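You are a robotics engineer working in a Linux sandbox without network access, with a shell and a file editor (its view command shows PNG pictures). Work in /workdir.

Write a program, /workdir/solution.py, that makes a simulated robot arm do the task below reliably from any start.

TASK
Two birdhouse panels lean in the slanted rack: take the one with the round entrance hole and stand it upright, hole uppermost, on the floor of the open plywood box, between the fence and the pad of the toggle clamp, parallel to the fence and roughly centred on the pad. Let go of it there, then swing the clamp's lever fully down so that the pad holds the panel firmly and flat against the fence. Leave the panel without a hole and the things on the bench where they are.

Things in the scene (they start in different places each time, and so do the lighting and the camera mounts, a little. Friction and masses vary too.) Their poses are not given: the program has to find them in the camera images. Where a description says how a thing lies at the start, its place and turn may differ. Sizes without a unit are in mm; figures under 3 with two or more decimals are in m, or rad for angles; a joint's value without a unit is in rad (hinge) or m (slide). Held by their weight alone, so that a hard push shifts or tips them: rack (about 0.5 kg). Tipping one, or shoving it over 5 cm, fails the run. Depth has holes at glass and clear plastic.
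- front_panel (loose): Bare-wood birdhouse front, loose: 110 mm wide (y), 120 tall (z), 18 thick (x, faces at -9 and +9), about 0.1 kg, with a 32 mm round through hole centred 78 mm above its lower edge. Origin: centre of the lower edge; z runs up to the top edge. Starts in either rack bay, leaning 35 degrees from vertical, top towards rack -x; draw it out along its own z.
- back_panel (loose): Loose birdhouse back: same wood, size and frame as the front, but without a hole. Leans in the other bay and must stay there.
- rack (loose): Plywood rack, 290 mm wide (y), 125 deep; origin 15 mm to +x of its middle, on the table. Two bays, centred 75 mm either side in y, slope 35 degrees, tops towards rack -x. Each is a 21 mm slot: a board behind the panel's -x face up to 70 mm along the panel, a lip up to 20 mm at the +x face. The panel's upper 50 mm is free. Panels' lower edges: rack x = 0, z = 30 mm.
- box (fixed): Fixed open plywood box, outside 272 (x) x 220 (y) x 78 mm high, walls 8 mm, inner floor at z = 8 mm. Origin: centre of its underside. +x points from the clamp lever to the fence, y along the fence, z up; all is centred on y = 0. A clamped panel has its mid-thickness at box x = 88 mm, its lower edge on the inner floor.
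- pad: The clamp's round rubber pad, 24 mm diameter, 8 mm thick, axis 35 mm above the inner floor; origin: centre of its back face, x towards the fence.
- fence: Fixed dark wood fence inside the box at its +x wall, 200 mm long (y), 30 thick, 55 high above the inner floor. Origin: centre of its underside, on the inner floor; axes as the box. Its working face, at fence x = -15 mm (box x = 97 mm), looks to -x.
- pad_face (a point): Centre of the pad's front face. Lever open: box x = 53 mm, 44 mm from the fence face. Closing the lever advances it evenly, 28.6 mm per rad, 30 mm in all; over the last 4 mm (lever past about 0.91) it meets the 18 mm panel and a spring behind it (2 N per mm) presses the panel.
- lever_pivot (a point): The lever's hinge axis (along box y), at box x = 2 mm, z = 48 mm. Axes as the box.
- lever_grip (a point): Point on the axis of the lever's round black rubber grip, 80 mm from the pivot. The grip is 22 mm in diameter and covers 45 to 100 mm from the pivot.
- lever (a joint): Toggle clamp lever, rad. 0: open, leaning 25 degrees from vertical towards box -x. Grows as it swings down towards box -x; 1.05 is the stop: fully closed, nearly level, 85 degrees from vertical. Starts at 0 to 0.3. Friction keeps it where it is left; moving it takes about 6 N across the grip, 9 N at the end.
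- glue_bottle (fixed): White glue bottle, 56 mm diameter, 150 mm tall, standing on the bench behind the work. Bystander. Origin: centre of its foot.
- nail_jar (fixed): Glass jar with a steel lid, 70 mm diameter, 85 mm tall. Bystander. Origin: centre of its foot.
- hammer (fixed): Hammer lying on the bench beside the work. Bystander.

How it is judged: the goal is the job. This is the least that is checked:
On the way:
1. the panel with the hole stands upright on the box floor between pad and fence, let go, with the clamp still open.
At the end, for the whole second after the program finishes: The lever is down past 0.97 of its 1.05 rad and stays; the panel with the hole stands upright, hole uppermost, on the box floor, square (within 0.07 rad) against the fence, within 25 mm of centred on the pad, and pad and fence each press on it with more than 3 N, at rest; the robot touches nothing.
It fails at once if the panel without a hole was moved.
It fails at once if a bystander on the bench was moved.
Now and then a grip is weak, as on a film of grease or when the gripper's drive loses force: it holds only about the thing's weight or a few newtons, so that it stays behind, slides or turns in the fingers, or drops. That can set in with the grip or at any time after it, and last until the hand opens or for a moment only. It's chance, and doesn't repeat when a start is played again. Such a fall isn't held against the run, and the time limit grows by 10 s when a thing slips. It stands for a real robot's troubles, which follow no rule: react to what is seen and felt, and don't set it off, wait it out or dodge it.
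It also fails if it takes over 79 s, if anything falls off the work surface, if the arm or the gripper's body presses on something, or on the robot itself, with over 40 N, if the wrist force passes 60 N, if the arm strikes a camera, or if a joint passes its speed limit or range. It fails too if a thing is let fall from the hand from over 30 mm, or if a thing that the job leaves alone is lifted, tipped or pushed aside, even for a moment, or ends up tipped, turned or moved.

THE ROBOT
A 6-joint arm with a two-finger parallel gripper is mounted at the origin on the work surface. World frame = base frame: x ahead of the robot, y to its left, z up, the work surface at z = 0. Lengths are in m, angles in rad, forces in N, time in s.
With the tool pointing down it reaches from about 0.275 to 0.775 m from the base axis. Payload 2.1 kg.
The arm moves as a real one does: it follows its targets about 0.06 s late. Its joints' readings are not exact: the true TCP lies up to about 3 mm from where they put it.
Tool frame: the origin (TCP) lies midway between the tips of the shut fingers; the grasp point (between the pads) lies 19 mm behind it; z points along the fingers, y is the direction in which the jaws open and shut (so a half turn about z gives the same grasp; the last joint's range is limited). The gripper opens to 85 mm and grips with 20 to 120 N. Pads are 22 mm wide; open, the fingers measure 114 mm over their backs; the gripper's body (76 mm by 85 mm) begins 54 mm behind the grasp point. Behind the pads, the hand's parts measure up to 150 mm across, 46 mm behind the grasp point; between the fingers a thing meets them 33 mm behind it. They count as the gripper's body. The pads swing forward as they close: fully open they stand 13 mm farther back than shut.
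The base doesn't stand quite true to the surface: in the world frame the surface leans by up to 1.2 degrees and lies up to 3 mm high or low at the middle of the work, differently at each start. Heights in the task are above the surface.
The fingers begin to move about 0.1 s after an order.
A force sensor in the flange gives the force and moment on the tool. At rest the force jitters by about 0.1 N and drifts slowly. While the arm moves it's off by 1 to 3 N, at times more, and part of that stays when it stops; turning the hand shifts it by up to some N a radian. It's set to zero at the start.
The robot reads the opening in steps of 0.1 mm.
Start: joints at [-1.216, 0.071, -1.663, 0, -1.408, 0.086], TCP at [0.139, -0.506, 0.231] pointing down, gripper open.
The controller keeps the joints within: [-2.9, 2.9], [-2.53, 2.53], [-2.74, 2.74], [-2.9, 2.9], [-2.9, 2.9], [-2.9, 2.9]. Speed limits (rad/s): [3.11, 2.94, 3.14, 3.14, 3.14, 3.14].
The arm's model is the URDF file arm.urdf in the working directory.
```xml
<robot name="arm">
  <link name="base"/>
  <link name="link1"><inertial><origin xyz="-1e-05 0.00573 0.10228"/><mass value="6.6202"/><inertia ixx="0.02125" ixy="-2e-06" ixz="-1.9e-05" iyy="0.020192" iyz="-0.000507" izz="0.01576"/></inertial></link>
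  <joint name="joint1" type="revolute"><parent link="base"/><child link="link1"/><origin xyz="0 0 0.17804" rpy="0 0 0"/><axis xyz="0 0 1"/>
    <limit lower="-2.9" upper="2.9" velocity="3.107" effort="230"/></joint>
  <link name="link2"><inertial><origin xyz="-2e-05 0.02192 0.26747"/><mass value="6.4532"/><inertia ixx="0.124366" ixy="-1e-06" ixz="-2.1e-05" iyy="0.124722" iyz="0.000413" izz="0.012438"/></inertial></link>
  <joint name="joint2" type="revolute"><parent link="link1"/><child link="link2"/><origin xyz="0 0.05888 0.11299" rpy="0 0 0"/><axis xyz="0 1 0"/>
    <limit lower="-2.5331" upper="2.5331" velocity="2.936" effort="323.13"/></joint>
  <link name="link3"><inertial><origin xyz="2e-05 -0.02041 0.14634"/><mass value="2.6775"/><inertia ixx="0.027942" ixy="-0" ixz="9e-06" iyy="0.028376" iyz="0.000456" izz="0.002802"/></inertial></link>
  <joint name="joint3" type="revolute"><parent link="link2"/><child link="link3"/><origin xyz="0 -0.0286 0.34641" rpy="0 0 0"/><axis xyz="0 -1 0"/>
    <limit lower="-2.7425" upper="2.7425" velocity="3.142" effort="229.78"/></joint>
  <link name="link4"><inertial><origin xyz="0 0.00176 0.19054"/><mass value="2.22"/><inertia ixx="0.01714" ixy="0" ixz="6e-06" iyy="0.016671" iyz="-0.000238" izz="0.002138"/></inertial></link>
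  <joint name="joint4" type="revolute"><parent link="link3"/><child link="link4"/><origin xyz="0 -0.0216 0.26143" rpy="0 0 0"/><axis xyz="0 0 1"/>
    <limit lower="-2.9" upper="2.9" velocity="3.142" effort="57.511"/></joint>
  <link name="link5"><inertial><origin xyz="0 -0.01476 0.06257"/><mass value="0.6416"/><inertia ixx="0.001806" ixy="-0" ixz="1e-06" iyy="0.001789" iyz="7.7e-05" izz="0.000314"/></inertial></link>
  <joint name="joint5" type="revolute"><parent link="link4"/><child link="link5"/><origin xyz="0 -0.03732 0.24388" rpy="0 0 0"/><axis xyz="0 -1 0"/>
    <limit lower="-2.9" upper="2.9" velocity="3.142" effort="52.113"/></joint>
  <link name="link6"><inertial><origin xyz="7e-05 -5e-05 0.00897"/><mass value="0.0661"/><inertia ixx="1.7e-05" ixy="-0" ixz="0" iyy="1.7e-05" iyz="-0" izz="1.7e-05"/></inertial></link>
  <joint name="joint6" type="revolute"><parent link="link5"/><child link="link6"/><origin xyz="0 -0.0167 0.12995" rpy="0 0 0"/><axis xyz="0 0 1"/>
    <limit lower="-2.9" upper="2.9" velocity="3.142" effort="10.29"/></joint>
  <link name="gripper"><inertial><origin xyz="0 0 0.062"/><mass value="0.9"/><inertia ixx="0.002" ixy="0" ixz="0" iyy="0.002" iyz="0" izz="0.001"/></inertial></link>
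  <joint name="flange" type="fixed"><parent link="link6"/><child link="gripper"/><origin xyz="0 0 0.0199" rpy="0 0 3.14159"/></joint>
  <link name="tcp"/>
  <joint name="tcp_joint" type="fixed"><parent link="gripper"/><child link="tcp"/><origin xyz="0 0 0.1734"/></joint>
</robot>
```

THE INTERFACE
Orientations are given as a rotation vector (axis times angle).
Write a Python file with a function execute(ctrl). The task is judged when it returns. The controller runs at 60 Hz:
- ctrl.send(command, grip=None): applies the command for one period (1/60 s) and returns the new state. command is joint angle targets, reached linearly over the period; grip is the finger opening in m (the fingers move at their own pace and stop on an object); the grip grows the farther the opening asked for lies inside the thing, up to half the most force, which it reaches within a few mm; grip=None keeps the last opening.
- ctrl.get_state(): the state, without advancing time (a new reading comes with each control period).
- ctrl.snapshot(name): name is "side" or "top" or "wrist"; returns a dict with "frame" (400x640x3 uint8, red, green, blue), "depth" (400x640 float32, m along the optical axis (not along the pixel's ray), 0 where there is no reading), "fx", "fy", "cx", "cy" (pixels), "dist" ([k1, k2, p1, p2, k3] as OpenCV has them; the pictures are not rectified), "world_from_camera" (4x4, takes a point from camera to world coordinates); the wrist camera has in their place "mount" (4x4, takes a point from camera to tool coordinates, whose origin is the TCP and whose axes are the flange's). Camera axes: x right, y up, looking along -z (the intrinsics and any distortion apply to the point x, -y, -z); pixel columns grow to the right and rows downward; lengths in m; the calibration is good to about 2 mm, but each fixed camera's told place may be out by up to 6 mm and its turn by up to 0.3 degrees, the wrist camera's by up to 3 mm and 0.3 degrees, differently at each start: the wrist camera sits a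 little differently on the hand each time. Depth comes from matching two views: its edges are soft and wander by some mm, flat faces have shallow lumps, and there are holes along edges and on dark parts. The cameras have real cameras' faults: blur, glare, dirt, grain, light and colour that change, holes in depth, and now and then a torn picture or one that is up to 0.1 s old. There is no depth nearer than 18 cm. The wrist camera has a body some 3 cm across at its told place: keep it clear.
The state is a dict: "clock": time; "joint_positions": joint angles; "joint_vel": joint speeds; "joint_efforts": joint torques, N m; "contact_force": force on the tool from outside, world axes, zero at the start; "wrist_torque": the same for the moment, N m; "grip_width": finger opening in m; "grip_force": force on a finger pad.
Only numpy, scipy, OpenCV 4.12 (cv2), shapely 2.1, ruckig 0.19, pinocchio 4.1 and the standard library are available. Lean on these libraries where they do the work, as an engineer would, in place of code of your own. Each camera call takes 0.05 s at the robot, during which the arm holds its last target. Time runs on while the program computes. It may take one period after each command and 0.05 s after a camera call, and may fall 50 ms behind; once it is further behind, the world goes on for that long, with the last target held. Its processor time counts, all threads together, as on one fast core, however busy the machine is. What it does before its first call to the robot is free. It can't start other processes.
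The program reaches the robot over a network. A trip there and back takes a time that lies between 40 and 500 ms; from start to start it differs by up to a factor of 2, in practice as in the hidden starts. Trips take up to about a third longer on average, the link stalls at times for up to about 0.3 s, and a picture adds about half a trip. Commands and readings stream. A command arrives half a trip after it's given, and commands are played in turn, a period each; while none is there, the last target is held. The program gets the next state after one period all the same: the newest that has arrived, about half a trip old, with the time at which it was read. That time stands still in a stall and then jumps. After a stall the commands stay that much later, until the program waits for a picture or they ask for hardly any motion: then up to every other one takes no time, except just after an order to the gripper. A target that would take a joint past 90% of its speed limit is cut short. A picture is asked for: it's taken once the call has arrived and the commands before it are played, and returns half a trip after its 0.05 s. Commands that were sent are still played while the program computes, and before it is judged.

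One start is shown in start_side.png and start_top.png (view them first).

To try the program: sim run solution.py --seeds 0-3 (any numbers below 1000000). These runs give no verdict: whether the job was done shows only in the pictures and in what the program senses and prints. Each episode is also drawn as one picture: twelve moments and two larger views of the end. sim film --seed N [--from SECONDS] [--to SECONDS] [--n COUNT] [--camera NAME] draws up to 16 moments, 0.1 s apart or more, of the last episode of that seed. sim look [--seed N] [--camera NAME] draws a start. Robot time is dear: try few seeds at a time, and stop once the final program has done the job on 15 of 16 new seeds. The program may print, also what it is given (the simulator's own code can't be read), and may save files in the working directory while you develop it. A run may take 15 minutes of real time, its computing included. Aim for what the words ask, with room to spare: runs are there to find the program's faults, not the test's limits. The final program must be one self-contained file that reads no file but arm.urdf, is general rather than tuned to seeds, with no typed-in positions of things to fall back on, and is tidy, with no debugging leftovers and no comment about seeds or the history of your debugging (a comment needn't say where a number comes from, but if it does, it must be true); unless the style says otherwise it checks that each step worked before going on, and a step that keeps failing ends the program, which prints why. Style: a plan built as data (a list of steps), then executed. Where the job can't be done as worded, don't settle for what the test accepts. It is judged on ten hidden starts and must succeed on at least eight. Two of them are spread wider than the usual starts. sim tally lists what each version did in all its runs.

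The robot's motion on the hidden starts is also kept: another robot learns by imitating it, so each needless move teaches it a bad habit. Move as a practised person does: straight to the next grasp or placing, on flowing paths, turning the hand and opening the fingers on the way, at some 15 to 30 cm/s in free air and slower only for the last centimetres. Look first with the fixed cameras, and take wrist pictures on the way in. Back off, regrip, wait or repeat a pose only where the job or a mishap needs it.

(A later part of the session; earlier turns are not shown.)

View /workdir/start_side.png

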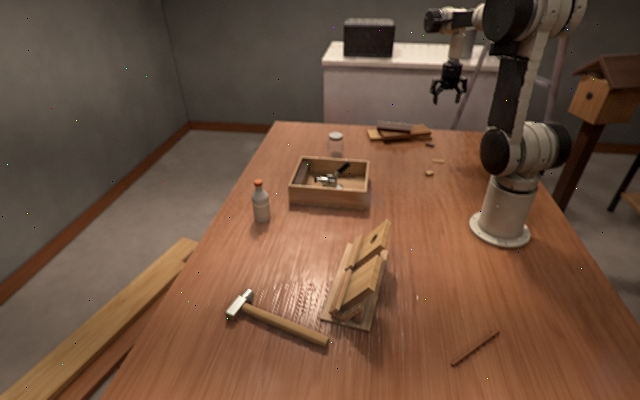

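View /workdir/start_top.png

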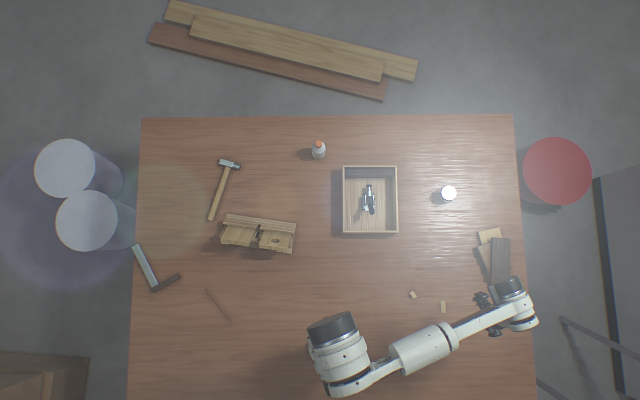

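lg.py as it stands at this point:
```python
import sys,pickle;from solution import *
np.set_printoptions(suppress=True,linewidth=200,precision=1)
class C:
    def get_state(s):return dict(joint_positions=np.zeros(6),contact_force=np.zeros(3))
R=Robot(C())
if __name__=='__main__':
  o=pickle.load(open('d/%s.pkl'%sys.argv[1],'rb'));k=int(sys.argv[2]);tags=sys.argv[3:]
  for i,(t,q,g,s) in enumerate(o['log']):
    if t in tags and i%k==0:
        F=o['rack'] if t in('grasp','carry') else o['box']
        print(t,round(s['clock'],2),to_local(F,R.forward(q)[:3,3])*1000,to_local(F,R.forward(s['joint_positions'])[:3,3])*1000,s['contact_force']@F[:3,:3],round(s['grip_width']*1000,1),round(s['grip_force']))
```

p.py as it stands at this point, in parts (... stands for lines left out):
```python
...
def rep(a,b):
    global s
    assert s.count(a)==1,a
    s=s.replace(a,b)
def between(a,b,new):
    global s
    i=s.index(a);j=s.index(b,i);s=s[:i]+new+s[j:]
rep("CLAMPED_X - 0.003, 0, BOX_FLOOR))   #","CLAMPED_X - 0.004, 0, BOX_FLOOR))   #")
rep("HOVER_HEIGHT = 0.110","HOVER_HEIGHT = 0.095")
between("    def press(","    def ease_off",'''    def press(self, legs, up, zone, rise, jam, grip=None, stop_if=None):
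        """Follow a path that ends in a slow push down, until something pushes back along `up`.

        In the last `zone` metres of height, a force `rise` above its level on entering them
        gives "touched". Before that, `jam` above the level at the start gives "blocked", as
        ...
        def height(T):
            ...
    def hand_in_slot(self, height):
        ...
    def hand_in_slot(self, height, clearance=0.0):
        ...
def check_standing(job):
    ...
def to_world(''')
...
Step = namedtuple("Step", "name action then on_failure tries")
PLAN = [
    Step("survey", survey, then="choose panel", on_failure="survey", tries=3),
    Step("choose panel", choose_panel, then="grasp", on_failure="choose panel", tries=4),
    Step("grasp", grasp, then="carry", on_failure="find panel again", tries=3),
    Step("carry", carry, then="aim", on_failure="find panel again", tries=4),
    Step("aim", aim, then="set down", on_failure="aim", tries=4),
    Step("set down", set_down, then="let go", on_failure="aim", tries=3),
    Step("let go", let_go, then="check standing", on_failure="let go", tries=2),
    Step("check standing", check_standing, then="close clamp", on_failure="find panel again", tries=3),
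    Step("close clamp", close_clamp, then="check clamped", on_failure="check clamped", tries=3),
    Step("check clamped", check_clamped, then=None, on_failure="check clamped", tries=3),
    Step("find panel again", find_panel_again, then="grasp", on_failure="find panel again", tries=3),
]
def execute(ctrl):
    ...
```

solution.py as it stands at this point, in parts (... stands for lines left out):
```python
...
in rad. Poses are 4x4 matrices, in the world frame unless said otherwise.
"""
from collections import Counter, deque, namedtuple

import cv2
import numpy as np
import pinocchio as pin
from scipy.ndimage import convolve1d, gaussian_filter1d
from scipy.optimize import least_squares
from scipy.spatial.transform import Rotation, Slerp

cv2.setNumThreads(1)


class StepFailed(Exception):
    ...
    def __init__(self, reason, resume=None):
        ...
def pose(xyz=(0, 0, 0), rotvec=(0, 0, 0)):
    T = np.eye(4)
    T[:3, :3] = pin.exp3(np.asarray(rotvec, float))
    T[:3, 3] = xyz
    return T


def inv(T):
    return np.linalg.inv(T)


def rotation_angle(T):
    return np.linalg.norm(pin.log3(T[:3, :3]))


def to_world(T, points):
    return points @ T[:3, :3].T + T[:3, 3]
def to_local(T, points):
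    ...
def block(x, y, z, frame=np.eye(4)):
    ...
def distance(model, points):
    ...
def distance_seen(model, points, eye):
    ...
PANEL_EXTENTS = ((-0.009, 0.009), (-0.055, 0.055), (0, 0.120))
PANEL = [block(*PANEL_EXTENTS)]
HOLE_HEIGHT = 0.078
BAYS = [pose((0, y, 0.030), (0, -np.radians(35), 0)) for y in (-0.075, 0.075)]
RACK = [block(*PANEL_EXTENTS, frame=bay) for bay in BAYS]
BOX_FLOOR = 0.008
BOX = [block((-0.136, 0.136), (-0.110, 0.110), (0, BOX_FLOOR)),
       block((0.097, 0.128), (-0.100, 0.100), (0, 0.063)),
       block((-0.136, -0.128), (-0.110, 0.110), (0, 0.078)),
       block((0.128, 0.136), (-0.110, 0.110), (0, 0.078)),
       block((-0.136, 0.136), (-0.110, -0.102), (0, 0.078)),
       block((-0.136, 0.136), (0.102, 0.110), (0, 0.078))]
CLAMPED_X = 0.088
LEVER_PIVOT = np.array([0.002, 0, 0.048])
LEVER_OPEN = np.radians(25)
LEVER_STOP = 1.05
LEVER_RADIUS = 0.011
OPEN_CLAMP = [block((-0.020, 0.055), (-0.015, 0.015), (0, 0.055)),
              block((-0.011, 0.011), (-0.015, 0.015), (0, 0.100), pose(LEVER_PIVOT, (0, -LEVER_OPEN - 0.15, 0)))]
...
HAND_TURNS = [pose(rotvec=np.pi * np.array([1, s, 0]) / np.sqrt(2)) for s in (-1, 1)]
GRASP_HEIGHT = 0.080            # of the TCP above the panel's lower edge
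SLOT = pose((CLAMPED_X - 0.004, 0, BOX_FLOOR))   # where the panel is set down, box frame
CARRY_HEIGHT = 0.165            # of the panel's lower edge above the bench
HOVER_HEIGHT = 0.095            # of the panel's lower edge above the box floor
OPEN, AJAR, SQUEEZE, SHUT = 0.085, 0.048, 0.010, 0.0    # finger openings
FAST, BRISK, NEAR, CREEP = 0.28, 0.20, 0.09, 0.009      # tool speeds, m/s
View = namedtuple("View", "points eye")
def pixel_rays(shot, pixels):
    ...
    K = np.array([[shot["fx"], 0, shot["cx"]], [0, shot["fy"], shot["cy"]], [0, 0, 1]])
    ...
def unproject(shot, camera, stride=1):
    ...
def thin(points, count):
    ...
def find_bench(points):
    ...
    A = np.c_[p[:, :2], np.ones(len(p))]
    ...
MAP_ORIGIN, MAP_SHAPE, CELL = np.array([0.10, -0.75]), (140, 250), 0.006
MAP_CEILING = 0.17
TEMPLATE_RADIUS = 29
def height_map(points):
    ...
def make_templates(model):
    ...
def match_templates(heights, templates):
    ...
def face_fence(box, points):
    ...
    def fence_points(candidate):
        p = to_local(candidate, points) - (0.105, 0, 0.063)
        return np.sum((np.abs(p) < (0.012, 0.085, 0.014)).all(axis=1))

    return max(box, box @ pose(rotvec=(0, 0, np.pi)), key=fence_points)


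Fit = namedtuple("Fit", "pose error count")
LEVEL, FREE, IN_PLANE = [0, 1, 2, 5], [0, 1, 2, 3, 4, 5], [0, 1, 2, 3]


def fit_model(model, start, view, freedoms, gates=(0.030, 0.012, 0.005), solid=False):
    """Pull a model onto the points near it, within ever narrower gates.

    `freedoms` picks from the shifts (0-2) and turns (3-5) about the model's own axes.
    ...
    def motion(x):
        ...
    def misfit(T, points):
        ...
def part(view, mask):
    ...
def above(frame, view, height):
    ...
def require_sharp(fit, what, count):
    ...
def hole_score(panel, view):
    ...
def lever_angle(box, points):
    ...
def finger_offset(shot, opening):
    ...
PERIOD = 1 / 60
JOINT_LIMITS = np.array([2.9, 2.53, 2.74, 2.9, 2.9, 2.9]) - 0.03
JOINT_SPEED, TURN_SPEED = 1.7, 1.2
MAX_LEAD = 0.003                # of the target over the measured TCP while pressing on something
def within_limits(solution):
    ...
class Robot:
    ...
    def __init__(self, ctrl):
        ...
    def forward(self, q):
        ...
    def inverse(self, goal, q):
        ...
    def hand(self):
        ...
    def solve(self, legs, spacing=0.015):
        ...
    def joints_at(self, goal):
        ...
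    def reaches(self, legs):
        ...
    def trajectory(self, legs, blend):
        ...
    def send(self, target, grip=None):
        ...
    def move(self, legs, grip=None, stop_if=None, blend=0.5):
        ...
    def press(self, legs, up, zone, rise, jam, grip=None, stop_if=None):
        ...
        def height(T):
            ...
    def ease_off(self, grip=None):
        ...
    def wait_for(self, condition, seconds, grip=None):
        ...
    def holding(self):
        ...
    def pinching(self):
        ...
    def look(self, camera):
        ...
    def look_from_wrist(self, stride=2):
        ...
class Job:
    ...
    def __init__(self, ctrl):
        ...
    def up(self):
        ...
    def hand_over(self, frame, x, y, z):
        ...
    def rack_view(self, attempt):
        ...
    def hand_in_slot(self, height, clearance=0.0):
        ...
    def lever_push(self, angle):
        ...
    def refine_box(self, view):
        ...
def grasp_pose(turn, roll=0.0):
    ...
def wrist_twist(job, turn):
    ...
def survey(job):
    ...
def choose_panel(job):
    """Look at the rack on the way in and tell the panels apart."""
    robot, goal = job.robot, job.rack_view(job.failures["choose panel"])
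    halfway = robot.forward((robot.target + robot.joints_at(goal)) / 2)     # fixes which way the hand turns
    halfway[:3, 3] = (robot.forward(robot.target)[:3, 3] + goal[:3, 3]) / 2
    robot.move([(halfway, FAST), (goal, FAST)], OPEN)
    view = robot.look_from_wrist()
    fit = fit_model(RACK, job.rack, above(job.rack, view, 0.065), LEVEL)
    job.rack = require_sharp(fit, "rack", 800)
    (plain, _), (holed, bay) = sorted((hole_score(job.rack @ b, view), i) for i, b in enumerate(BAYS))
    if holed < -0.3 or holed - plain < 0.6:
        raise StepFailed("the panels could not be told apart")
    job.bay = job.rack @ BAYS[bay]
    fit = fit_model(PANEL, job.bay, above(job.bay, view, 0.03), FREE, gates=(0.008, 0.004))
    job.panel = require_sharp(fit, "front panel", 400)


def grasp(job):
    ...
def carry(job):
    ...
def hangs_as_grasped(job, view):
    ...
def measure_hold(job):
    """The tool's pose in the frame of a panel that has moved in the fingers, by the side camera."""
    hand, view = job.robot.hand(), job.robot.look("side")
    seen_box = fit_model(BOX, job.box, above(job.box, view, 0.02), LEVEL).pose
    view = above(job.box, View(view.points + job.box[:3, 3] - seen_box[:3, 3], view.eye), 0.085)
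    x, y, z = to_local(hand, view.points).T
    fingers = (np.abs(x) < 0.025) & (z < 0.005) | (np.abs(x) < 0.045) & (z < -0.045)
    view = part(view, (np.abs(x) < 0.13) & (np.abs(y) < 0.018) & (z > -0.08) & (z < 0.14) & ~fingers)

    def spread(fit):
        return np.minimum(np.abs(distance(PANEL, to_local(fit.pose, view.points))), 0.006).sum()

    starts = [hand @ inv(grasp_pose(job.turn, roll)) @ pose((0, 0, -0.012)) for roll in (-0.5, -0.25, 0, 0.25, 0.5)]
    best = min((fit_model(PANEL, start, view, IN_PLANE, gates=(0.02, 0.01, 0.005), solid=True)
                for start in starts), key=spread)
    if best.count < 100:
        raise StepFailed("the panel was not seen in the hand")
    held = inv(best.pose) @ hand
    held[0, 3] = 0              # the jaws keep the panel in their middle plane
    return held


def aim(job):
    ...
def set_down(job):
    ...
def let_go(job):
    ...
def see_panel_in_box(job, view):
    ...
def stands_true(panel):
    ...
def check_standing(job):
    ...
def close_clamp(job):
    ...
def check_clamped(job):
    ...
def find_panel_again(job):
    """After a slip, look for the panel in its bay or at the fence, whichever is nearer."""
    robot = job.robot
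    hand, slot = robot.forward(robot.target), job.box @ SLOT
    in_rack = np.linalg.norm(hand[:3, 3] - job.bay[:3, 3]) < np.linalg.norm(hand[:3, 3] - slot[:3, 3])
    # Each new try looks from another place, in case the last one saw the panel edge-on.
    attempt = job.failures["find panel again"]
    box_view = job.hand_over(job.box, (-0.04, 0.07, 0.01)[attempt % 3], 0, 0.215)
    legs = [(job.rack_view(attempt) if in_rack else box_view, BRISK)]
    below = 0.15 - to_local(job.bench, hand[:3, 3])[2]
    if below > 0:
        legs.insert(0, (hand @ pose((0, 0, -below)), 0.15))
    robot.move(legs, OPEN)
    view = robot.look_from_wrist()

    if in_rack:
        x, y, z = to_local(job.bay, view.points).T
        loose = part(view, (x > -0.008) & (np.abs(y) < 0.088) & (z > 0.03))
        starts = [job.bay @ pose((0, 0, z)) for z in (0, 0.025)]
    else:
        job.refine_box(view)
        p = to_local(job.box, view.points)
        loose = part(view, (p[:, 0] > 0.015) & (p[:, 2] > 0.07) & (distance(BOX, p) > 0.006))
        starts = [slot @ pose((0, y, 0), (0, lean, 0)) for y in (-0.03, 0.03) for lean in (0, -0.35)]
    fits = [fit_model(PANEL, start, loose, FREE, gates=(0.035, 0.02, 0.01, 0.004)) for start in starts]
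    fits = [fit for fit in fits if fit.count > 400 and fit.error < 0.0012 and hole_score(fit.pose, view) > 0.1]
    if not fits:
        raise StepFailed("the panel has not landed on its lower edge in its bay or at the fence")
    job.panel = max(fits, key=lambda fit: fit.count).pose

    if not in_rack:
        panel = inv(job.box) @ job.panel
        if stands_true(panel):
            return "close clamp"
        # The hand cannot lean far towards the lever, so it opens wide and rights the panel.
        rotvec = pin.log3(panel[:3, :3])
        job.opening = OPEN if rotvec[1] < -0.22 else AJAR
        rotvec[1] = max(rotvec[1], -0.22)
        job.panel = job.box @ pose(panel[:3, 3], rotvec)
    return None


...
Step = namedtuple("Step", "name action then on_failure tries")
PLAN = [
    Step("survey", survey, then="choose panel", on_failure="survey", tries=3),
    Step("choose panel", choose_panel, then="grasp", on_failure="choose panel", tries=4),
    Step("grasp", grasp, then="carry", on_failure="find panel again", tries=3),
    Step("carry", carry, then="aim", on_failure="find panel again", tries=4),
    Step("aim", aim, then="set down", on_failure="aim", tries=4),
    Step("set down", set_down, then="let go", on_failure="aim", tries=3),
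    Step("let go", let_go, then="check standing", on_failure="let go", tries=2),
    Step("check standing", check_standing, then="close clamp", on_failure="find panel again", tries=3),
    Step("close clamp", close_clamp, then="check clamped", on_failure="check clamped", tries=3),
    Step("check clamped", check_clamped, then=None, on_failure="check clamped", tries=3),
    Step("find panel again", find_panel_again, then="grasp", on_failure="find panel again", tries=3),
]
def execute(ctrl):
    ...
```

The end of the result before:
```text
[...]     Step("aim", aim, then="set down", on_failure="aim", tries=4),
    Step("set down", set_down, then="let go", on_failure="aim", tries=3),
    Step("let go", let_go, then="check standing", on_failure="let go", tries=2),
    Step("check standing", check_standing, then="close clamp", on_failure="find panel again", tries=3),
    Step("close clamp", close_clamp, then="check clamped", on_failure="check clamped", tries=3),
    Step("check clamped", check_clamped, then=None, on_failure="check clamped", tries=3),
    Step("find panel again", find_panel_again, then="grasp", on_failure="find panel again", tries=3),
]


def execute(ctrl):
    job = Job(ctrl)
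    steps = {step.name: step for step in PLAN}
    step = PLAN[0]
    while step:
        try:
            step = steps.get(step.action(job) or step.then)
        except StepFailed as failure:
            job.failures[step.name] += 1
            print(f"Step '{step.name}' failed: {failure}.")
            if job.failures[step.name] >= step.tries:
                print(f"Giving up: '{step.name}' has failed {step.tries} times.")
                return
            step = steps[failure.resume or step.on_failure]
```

```bash
cd /workdir; cat > t8.py <<'E'
from lg import *
import solution as S,glob,types
cases=[]
for n,true in(('r13569_14730',88),('r13586_15631',88),('r13609_16536',80),('r13800_21446',98),('r13874_23751',94)):
    o=pickle.load(open('d/%s.pkl'%n,'rb'));x=[x for x in o['shots'] if x[0]=='aim' and x[1]=='side'][0];cases.append((x[2],x[3],o['box'],o['turn'],true))
for f,t in zip(sorted(glob.glob('d/m*.pkl')),HAND_TURNS):
    o=pickle.load(open(f,'rb'));cases.append((o['side2'],o['side2']['state'],o['B'],t,80))
of=S.fit_model;last={}
def fm(m,s,v,*a,**k): last['v']=v;r=of(m,s,v,*a,**k);last.setdefault('b',r);return r
S.fit_model=fm;ims=[]
for s,st,B,t,true in cases:
    last.clear();H=R.forward(st['joint_positions'])
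    j=types.SimpleNamespace(box=B,turn=t,robot=types.SimpleNamespace(hand=lambda:H,look=lambda n:unproject(s,np.array(s['world_from_camera']))))
    h=measure_hold(j);p=to_local(H@inv(h),last['v'].points)
    q=p[(abs(p[:,1])<.06)&(abs(p[:,1])>.028)]
    print(true,h[:3,3]*1000,round(np.arctan2(h[1,2],-h[2,2]),2),len(q),(h[2,3]-(np.percentile(q[:,2],[90,95,98])-.12))*1000,(inv(B)@last['b'].pose)[:3,3]*1000)
    im=np.zeros((400,270,3),np.uint8)
    for x,y,z in p*2000: cv2.circle(im,(int(y+135),int(330-z)),1,(255,255,255),-1)
    cv2.rectangle(im,(25,90),(245,330),(0,0,255));ims.append(im)
cv2.imwrite('a.png',np.hstack(ims))
E
python3 t8.py
```

View /workdir/a.png

```text
88 [ 0.   1.4 97.7] 0.26 185 [98.4 97.4 95.7] [ 4.9  5.5 15.3]
88 [ 0.  -7.2 86. ] -0.24 471 [91.8 86.8 85.2] [-2.7  1.6 -3.2]
80 [  0.   -3.5 104.4] 0.02 386 [109.8 105.3 103.5] [-4.1 -0.9 21.2]
98 [ 0.   5.  98.7] -0.09 164 [132.6 128.5 125.5] [-1.9 13.8 22.8]
94 [ 0.  -1.2 93.6] 0.01 403 [95.1 93.3 92.4] [ 0.9 -5.7 -2.6]
80 [ 0.  -0.4 75.2] 0.01 340 [76.2 75.1 74.4] [-6.5 -3.1 -3.7]
80 [  0.   -2.8 110.7] 0.03 248 [116.2 111.3 109.4] [-5.6  4.3 21.9]
```

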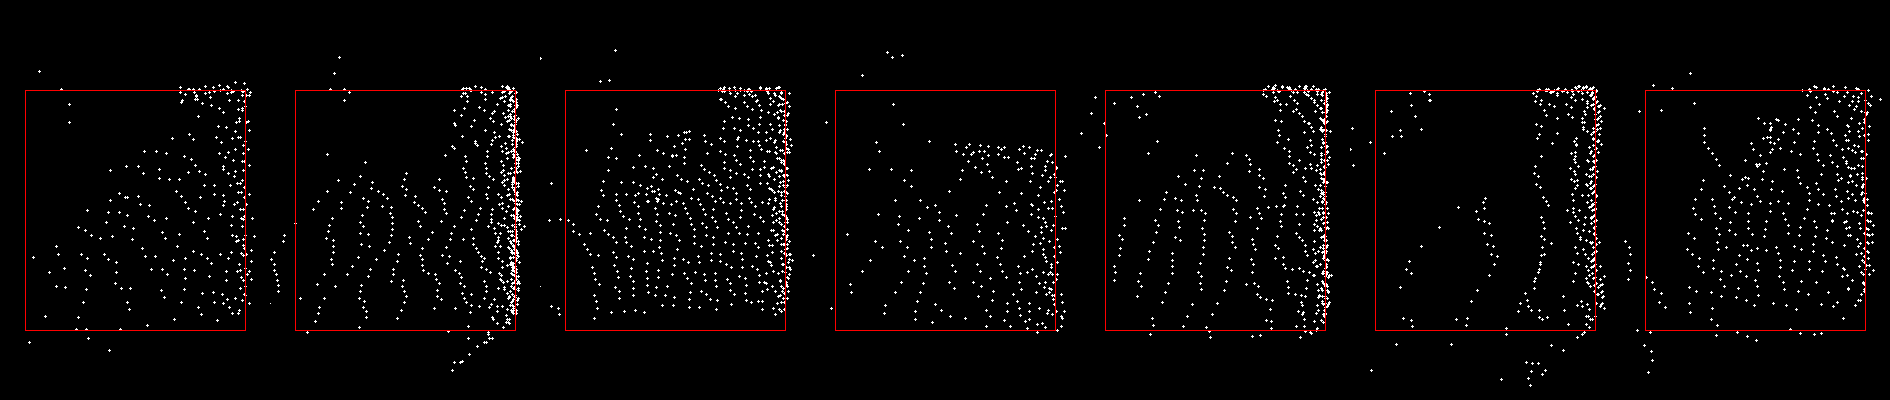

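```bash
cd /workdir; cat > p9.py <<'E'
exec(open('p.py').read().split('rep("CLAMPED_X - 0.003')[0])
rep("LEVEL, FREE, IN_PLANE = [0, 1, 2, 5],","ON_BENCH, LEVEL, FREE, IN_PLANE = [0, 1, 5], [0, 1, 2, 5],")
rep('''    seen_box = fit_model(BOX, job.box, above(job.box, view, 0.02), LEVEL).pose
''','''    # Where this camera sees the box, against where the wrist camera does, gives its offset.
    seen_box = job.box @ pose((0, 0, -to_local(job.bench, job.box[:3, 3])[2]))
    seen_box = fit_model(BOX, seen_box, above(seen_box, view, 0.04), ON_BENCH, gates=(0.02, 0.01)).pose
''')
rep('''    held = inv(best.pose) @ hand
''','''    p = to_local(best.pose, view.points)
    beside_fingers = p[np.abs(np.abs(p[:, 1]) - 0.044) < 0.016]
    if len(beside_fingers) < 40:
        raise StepFailed("the panel's top edge was not seen")
    top_edge = np.percentile(beside_fingers[:, 2], 96)
    held = inv(best.pose @ pose((0, 0, top_edge - PANEL_EXTENTS[2][1]))) @ hand
''')
rep('''def inv(T):
    return np.linalg.inv(T)


''','')
rep("from scipy.ndimage","from numpy.linalg import inv\nfrom scipy.ndimage")
open('solution.py','w').write(s)
E
python3 p9.py; sed -i "s/o\['turn'\],true))/o['turn'],true,o['bench']))/; s/o\['B'\],t,80))/o['B'],t,80,find_bench(unproject(o['side'],np.array(o['side']['world_from_camera'])).points)))/; s/for s,st,B,t,true in/for s,st,B,t,true,bn in/; s/SimpleNamespace(box=B,/SimpleNamespace(bench=bn,box=B,/" t8.py; python3 t8.py
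```

```text
88 [ 0.   5.2 84.6] 0.27 195 [86.2 84.8 83.2] [5.5 5.9 2. ]
88 [ 0.  -6.6 88.3] -0.24 482 [92.5 88.6 87.8] [-3.2  1.4 -0.1]
80 [ 0.  -3.  83.1] 0.02 406 [88.7 83.8 81.7] [-4.2 -0.8 -0.6]
98 [  0.    0.2 102.5] -0.01 194 [107.6 102.8 100.4] [-1.2 13.6 -2. ]
94 [ 0.  -1.3 95.6] 0.01 401 [97.5 95.8 94.9] [ 1.  -5.8  0. ]
80 [ 0.  -0.6 76.1] 0.02 345 [77.3 76.4 75.7] [-6.8 -3.3 -2.1]
80 [ 0.  -2.  81.2] 0.03 247 [87.2 82.3 80.5] [-5.5  4.3 -7.4]
```

```bash
cd /workdir; awk 'length>120' solution.py; for mi in none:24 drop_hover:13 stay:17; do m=${mi%:*}; (cat solution.py hook.txt inj.txt; echo "MODE='$m'") > dev_$m.py; echo "== $m"; sim run dev_$m.py --seeds ${mi#*:} | cut -c1-900;  done
```

```text
== none
seed 24: ran (18.87 s, 0.26 s of it while the program computed)
  peaks (forces smoothed over 0.04 s; joint_speed as a share of its limit): {'wrist_N': 29.92, 'joint_speed': 0.38}
  printed:
    Clamped: lever 1.07 rad, panel +1 mm off the pad, tilt 0.007 rad
    survey@0.0 choose panel@0.0 grasp@3.5 carry@5.8 aim@9.2 set down@9.5 let go@11.6 check standing@13.1 close clamp@13.5 check clamped@17.0
    tm 0.05 (0.64 -0.23 0) | tm 0.24 (0.48 0.15 0) | fing -2.7 | rack 0.4/4413 | hole 0.32 | hole -0.88 | front 0.4/1479 | box 0.5/3191 | hangs True | touched z=88.6 | box 0.5/3877 | stand 0.3/1377 | inbox [85.6  0.4  8.5] | touched z=67.3 | box 0.4/2228 | stand 0.4/2756 | inbox [88.5  0.9  8.5]
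    grip min 59
    r14047_31562
seed 24 drawn, picture: /workdir/pics/film_42_24.png
1 run
== drop_hover
seed 13: ran (25.39 s, 0.36 s of it while the program computed)
  peaks (forces smoothed over 0.04 s; joint_speed as a share of its limit): {'wrist_N': 27.6, 'joint_speed': 0.47}
  printed:
    Step 'set down' failed: the panel slipped out of the fingers.
    Clamped: lever 1.08 rad, panel +2 mm off the pad, tilt 0.003 rad
    survey@0.0 choose panel@0.0 grasp@3.3 carry@5.6 aim@8.8 set down@9.3 find panel again@9.8 grasp@11.3 carry@13.8 aim@14.9 set down@15.3 let go@17.3 check standing@18.7 close clamp@19.1 check clamped@23.3
    tm 0.04 (0.59 -0.17 -36) | tm 0.24 (0.59 0.20 -6) | fing 1.2 | rack 0.5/5271 | hole 0.88 | hole -0.92 | front 0.4/1072 | box 0.6/3725 | hangs True | blocked z=179.9 | box 0.6/3502 | hole 0.36 | hole 0.36 | hole 0.36 | hole 0.36 | box 0.5/3844 | hangs True | touched z=88.6 | box 0.5/4141 | stand 0.4/1191 | inbox [83.   1.5  8.3] | touched z=64.2 | box 0.5/2487 | stand 0.4/2934 | inbox [88.   1.6  8.4]
    grip min 0
    r14069_32279
seed 13 drawn, picture: /workdir/pics/film_43_13.png
1 run
== stay
seed 17: ran (24.98 s, 0.2 s of it while the program computed)
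  peaks (forces smoothed over 0.04 s; joint_speed as a share of its limit): {'wrist_N': 24.74, 'joint_speed': 0.43}
  printed:
    Step 'carry' failed: the panel slipped out of the fingers.
    Clamped: lever 1.07 rad, panel +1 mm off the pad, tilt 0.009 rad
    survey@0.0 choose panel@0.0 grasp@4.2 carry@7.4 find panel again@8.5 grasp@9.9 carry@12.1 aim@15.2 set down@15.6 let go@17.9 check standing@19.3 close clamp@19.6 check clamped@23.2
    tm 0.01 (0.47 0.26 18) | tm 0.28 (0.56 -0.19 0) | fing -1.0 | rack 0.5/4883 | hole 0.68 | hole -0.92 | front 0.4/1024 | hole 0.83 | hole 0.83 | box 0.5/4041 | hangs True | touched z=86.7 | box 0.4/3993 | stand 0.4/1136 | inbox [81.5  0.5  8. ] | touched z=65.6 | box 0.4/2499 | stand 0.4/2926 | inbox [88.7  0.7  8.2]
    grip min 0
    r14091_752
seed 17 drawn, picture: /workdir/pics/film_44_17.png
1 run
```

```bash
cd /workdir; sed -i 's/"front panel", 400)/"front panel", 250)/; s/fit.count > 400 and/fit.count > 250 and/' solution.py; sim run solution.py --seeds 100-107 | grep -v -e drawn -e printed;  sim run solution.py --seeds 108-115 | grep -v -e drawn -e printed; ls -t pics | head -17
```

```text
seed 100: ran (18.18 s, 0.12 s of it while the program computed)
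  peaks (forces smoothed over 0.04 s; joint_speed as a share of its limit): {'wrist_N': 29.9, 'joint_speed': 0.45}
    Clamped: lever 1.07 rad, panel -1 mm off the pad, tilt 0.004 rad
seed 101: ran (19.31 s, 0.16 s of it while the program computed)
  peaks (forces smoothed over 0.04 s; joint_speed as a share of its limit): {'wrist_N': 31.13, 'joint_speed': 0.52}
    Clamped: lever 1.06 rad, panel +2 mm off the pad, tilt 0.005 rad
seed 102: ran (24.4 s, 0.12 s of it while the program computed)
  peaks (forces smoothed over 0.04 s; joint_speed as a share of its limit): {'wrist_N': 32.18, 'joint_speed': 0.51}
    Step 'carry' failed: the panel slipped out of the fingers.
    Clamped: lever 1.07 rad, panel +1 mm off the pad, tilt 0.003 rad
seed 103: ran (19.45 s, 0.12 s of it while the program computed)
  peaks (forces smoothed over 0.04 s; joint_speed as a share of its limit): {'wrist_N': 37.13, 'joint_speed': 0.41}
    Clamped: lever 1.07 rad, panel -2 mm off the pad, tilt 0.009 rad
seed 104: ran (20.49 s, 0.17 s of it while the program computed)
  peaks (forces smoothed over 0.04 s; joint_speed as a share of its limit): {'wrist_N': 31.04, 'joint_speed': 0.43}
    Clamped: lever 1.08 rad, panel +2 mm off the pad, tilt 0.010 rad
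seed 105: ran (21.6 s, 0.17 s of it while the program computed)
  peaks (forces smoothed over 0.04 s; joint_speed as a share of its limit): {'wrist_N': 30.61, 'joint_speed': 0.45}
    Clamped: lever 1.06 rad, panel +0 mm off the pad, tilt 0.002 rad
seed 106: ran (18.59 s, 0.14 s of it while the program computed)
  peaks (forces smoothed over 0.04 s; joint_speed as a share of its limit): {'wrist_N': 31.46, 'joint_speed': 0.41}
    Clamped: lever 1.06 rad, panel +2 mm off the pad, tilt 0.007 rad
seed 107: ran (18.77 s, 0.1 s of it while the program computed)
  peaks (forces smoothed over 0.04 s; joint_speed as a share of its limit): {'wrist_N': 31.81, 'joint_speed': 0.43}
    Clamped: lever 1.07 rad, panel -1 mm off the pad, tilt 0.005 rad
8 run
seed 108: ran (18.42 s, 0.12 s of it while the program computed)
  peaks (forces smoothed over 0.04 s; joint_speed as a share of its limit): {'wrist_N': 24.53, 'joint_speed': 0.45}
    Clamped: lever 1.06 rad, panel +1 mm off the pad, tilt 0.006 rad
seed 109: ran (19.37 s, 0.17 s of it while the program computed)
  peaks (forces smoothed over 0.04 s; joint_speed as a share of its limit): {'wrist_N': 27.53, 'joint_speed': 0.42}
    Clamped: lever 1.07 rad, panel +1 mm off the pad, tilt 0.005 rad
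seed 110: ran (19.51 s, 0.18 s of it while the program computed)
  peaks (forces smoothed over 0.04 s; joint_speed as a share of its limit): {'wrist_N': 28.21, 'joint_speed': 0.42}
    Clamped: lever 1.07 rad, panel +1 mm off the pad, tilt 0.005 rad
seed 111: ran (19.28 s, 0.11 s of it while the program computed)
  peaks (forces smoothed over 0.04 s; joint_speed as a share of its limit): {'wrist_N': 31.57, 'joint_speed': 0.48}
    Clamped: lever 1.05 rad, panel +1 mm off the pad, tilt 0.011 rad
seed 112: ran (20.14 s, 0.15 s of it while the program computed)
  peaks (forces smoothed over 0.04 s; joint_speed as a share of its limit): {'wrist_N': 33.39, 'joint_speed': 0.39}
    Clamped: lever 1.07 rad, panel +1 mm off the pad, tilt 0.006 rad
seed 113: ran (21.99 s, 0.09 s of it while the program computed)
  peaks (forces smoothed over 0.04 s; joint_speed as a share of its limit): {'wrist_N': 27.41, 'joint_speed': 0.48}
    Clamped: lever 1.07 rad, panel +1 mm off the pad, tilt 0.005 rad
seed 114: ran (18.26 s, 0.1 s of it while the program computed)
  peaks (forces smoothed over 0.04 s; joint_speed as a share of its limit): {'wrist_N': 27.95, 'joint_speed': 0.45}
    Clamped: lever 1.08 rad, panel +1 mm off the pad, tilt 0.014 rad
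seed 115: ran (17.68 s, 0.12 s of it while the program computed)
  peaks (forces smoothed over 0.04 s; joint_speed as a share of its limit): {'wrist_N': 26.17, 'joint_speed': 0.44}
    Clamped: lever 1.07 rad, panel +3 mm off the pad, tilt 0.009 rad
8 run
film_60_115.png
film_60_114.png
film_60_113.png
film_60_112.png
film_60_111.png
film_60_110.png
film_60_109.png
film_60_108.png
film_52_107.png
film_52_106.png
film_52_105.png
film_52_104.png
film_52_103.png
film_52_102.png
film_52_101.png
film_52_100.png
film_44_17.png
```

```bash
cd /workdir; python3 - <<'E'
import cv2,glob,numpy as np,pickle
fs=sorted(glob.glob('pics/film_52_*')+glob.glob('pics/film_60_*'),key=lambda f:f[-7:])
t=[cv2.resize(cv2.imread(f)[675:],(660,248),interpolation=cv2.INTER_AREA) for f in fs];t+=[t[0]*0]*2
cv2.imwrite('a.png',np.vstack([np.hstack(t[i:i+3]) for i in range(0,18,3)]))
from lg import *
for n in('r13760_19857','r13782_20623','r14091_752'):
    o=pickle.load(open('d/%s.pkl'%n,'rb'));P=[]
    b=max(BAYS,key=lambda b:np.linalg.norm((o['rack']@b)[:3,3]-o['panel'][:3,3]));T=o['rack']@b
    for t,c,s,st in o['shots']:
        if t in('choose panel','find panel again'):
            v=unproject(s,R.forward(st['joint_positions'])@np.array(s['mount']),2);P.append(fit_model(PANEL,T,above(T,v,.03),FREE,(.008,.004)).pose@pose((0,0,.08)))
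    print('back panel moved (mm)',(inv(P[0])@P[1])[:3,3]*1000)
E
sim film --seed 102 --from 6 --to 14 --n 12; sim tally | tail -8
```

View /workdir/a.png

View /workdir/pics/film_52_102.png

```text
back panel moved (mm) [-0.3 -0.  -0.2]
back panel moved (mm) [0.  0.4 0.1]
back panel moved (mm) [ 0.5 -1.4  0.6]
picture: /workdir/pics/part_0_102.png
version 17, dev_blind.py: 1 runs, on seeds 16; peak wrist force 61 N, highest fall 0 mm, largest shift of a thing to be left alone 0 mm
version 18, dev_drop_late.py: 1 runs, on seeds 15; peak wrist force 35 N, highest fall 69 mm, largest shift of a thing to be left alone 0 mm
version 19, dev_blind.py: 1 runs, on seeds 16; peak wrist force 29 N, highest fall 0 mm, largest shift of a thing to be left alone 0 mm
version 20, dev.py: 8 runs, on seeds 20-27; peak wrist force 38 N, highest fall 0 mm, largest shift of a thing to be left alone 2 mm
version 21, dev_none.py: 1 runs, on seeds 24; peak wrist force 30 N, highest fall 0 mm, largest shift of a thing to be left alone 0 mm
version 22, dev_drop_hover.py: 1 runs, on seeds 13; peak wrist force 28 N, highest fall 60 mm, largest shift of a thing to be left alone 0 mm
version 23, dev_stay.py: 1 runs, on seeds 17; peak wrist force 25 N, highest fall 0 mm, largest shift of a thing to be left alone 0 mm
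version 24, solution.py as it stands: 16 runs, on seeds 100-115; peak wrist force 37 N, highest fall 0 mm, largest shift of a thing to be left alone 2 mm
```

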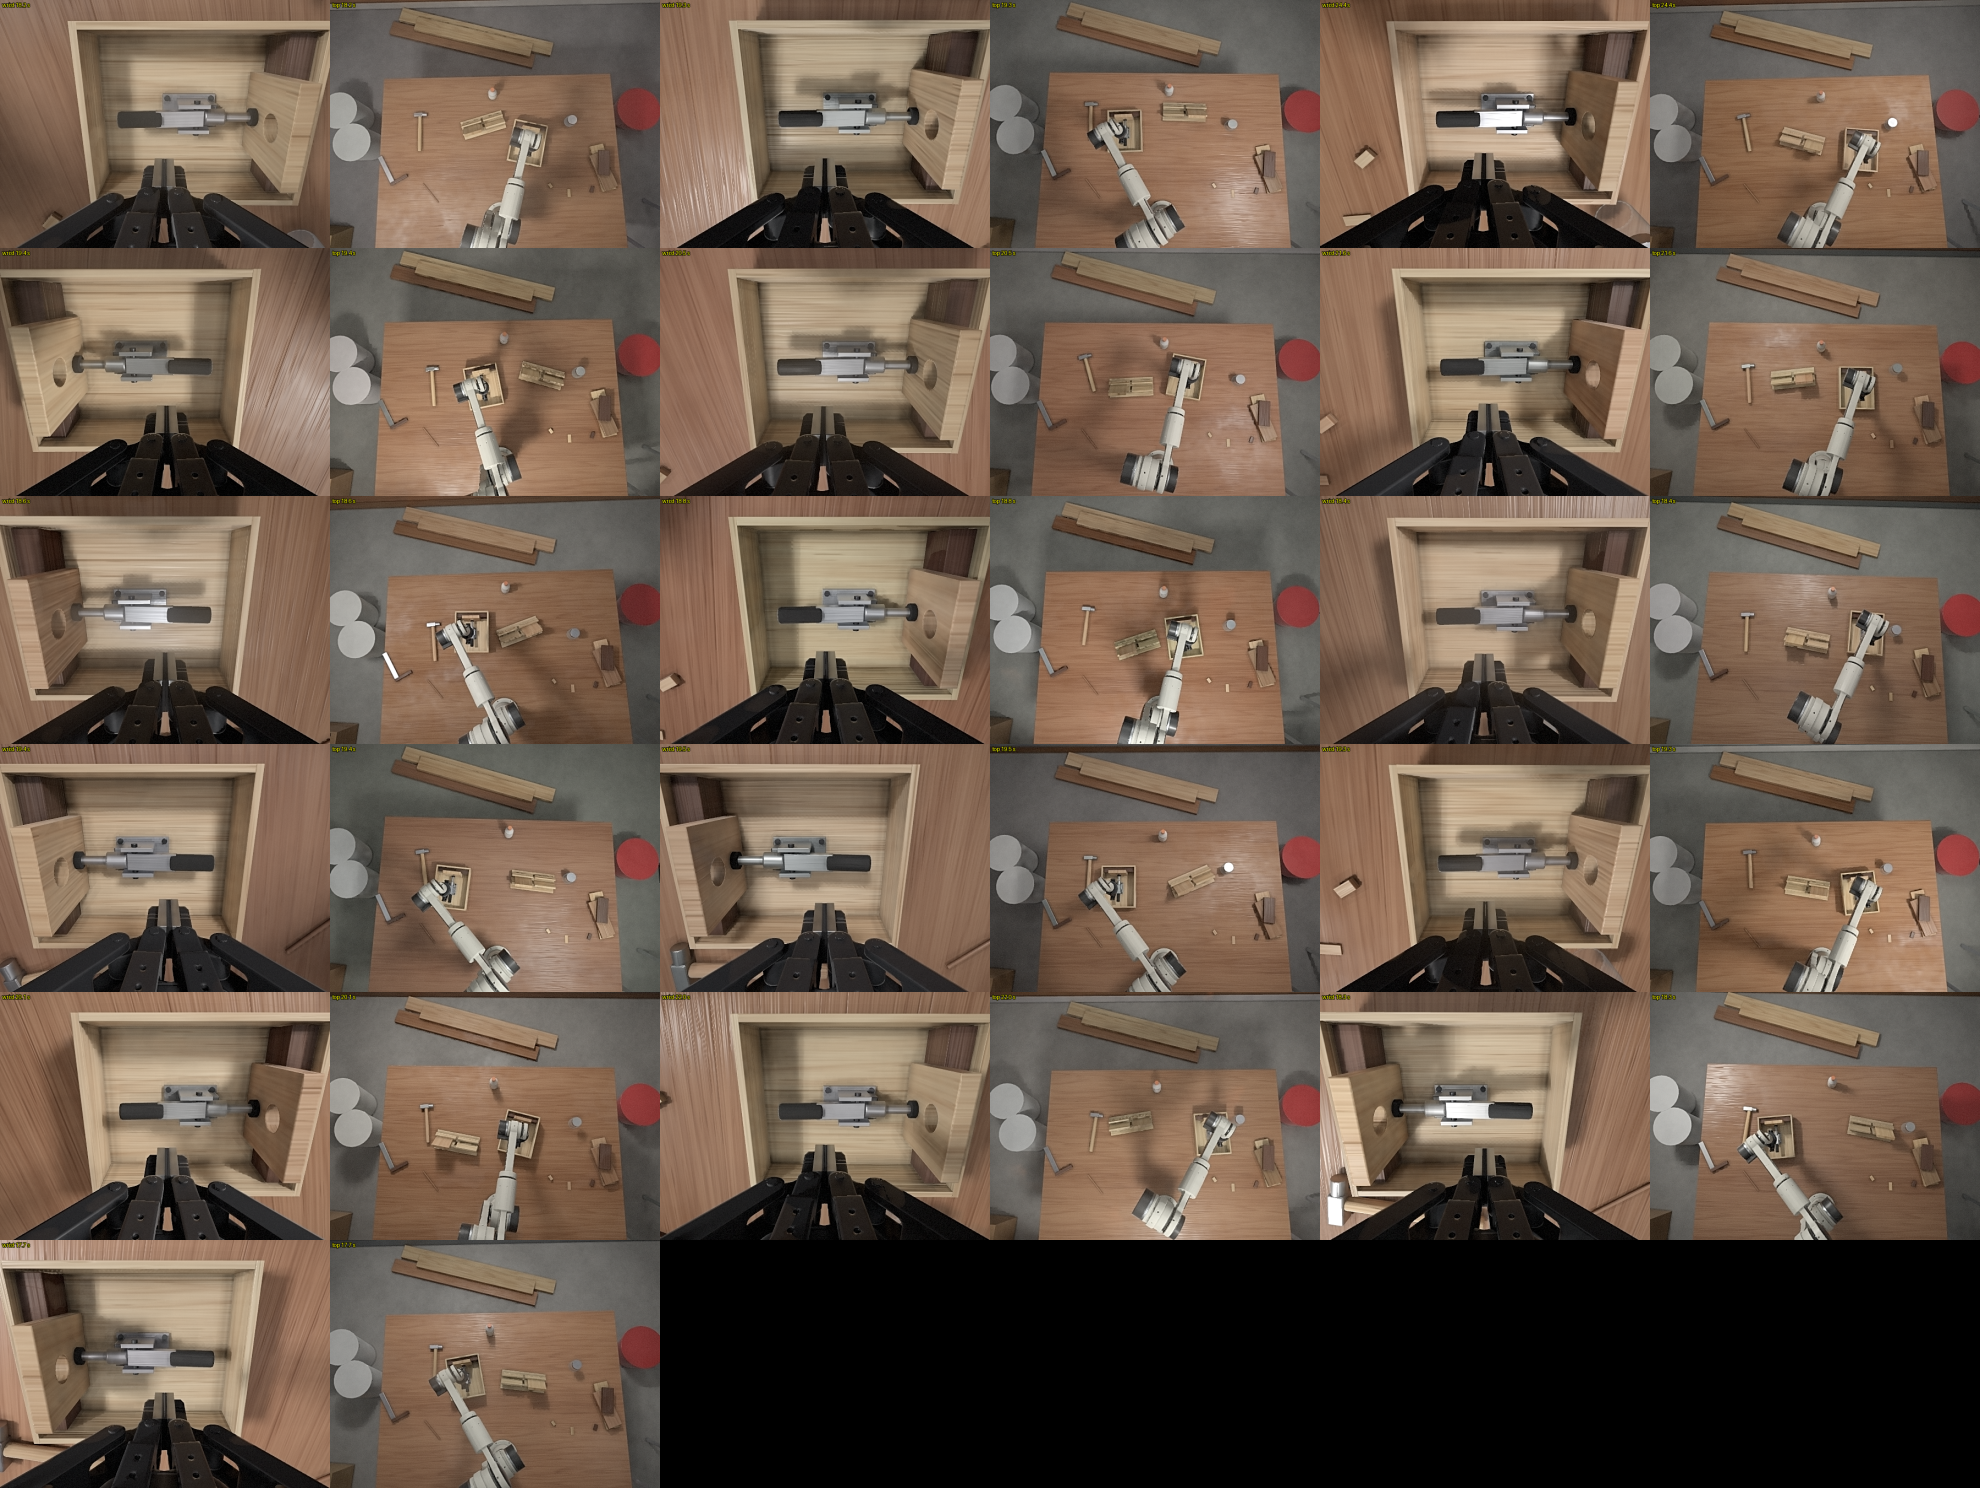

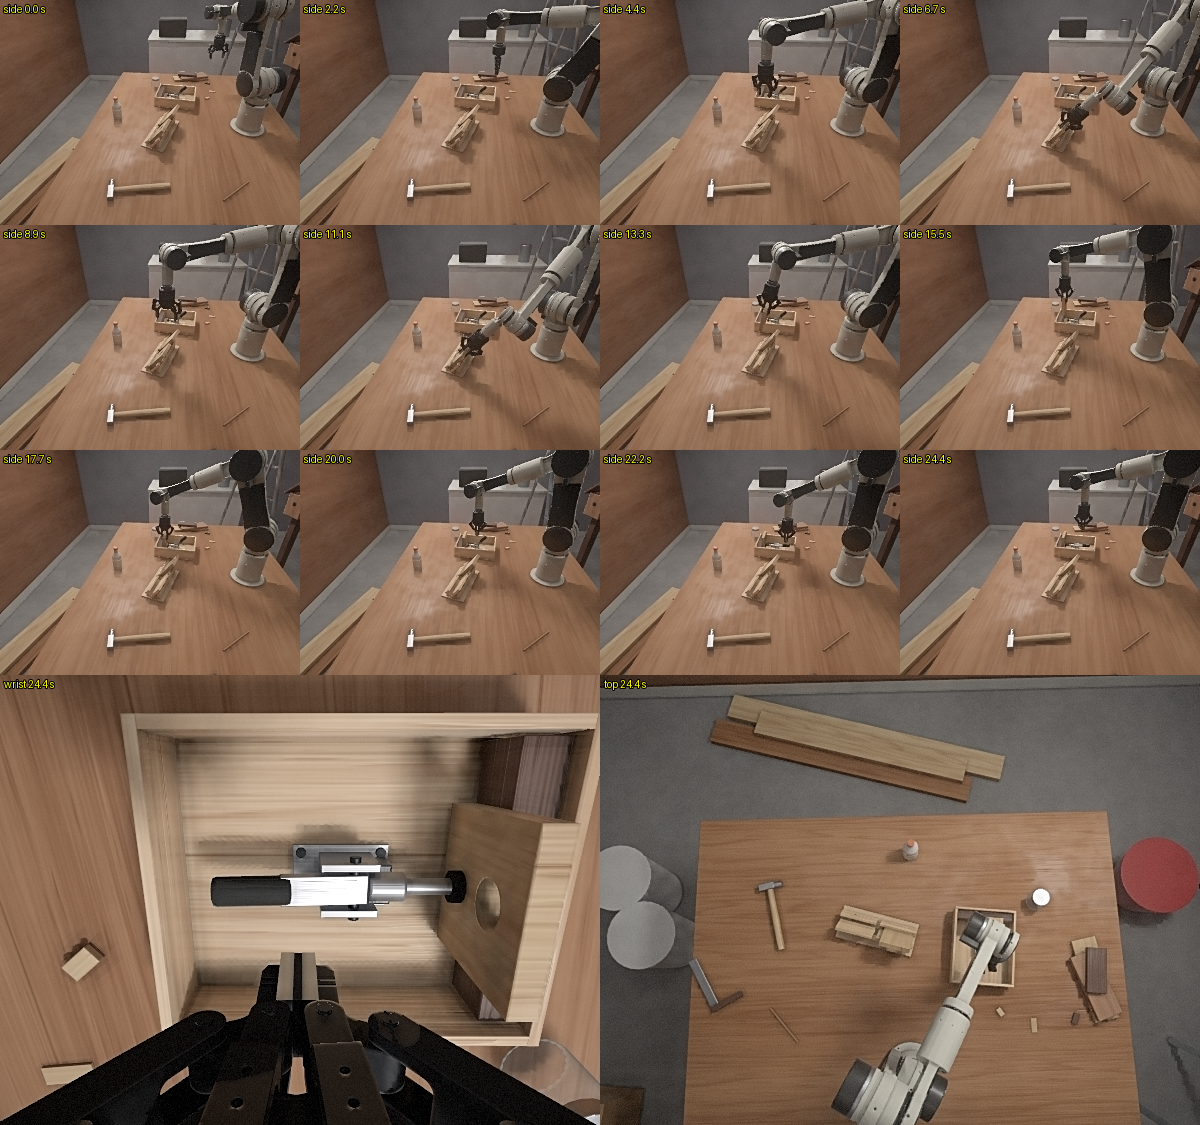

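```bash
cd /workdir; rm -rf d __pycache__ dev*.py p.py p[0-9].py t[0-9].py v.py v[0-9].py lg.py core.py grab.py *.txt a.png b.png; ls; grep -n -i -E "seed|debug|open\(" solution.py; sim tally | grep -E "peak wrist force (6|[7-9])[0-9] "
```

```text
arm.urdf
pics
solution.py
start_side.png
start_top.png
version 17, dev_blind.py: 1 runs, on seeds 16; peak wrist force 61 N, highest fall 0 mm, largest shift of a thing to be left alone 0 mm
```

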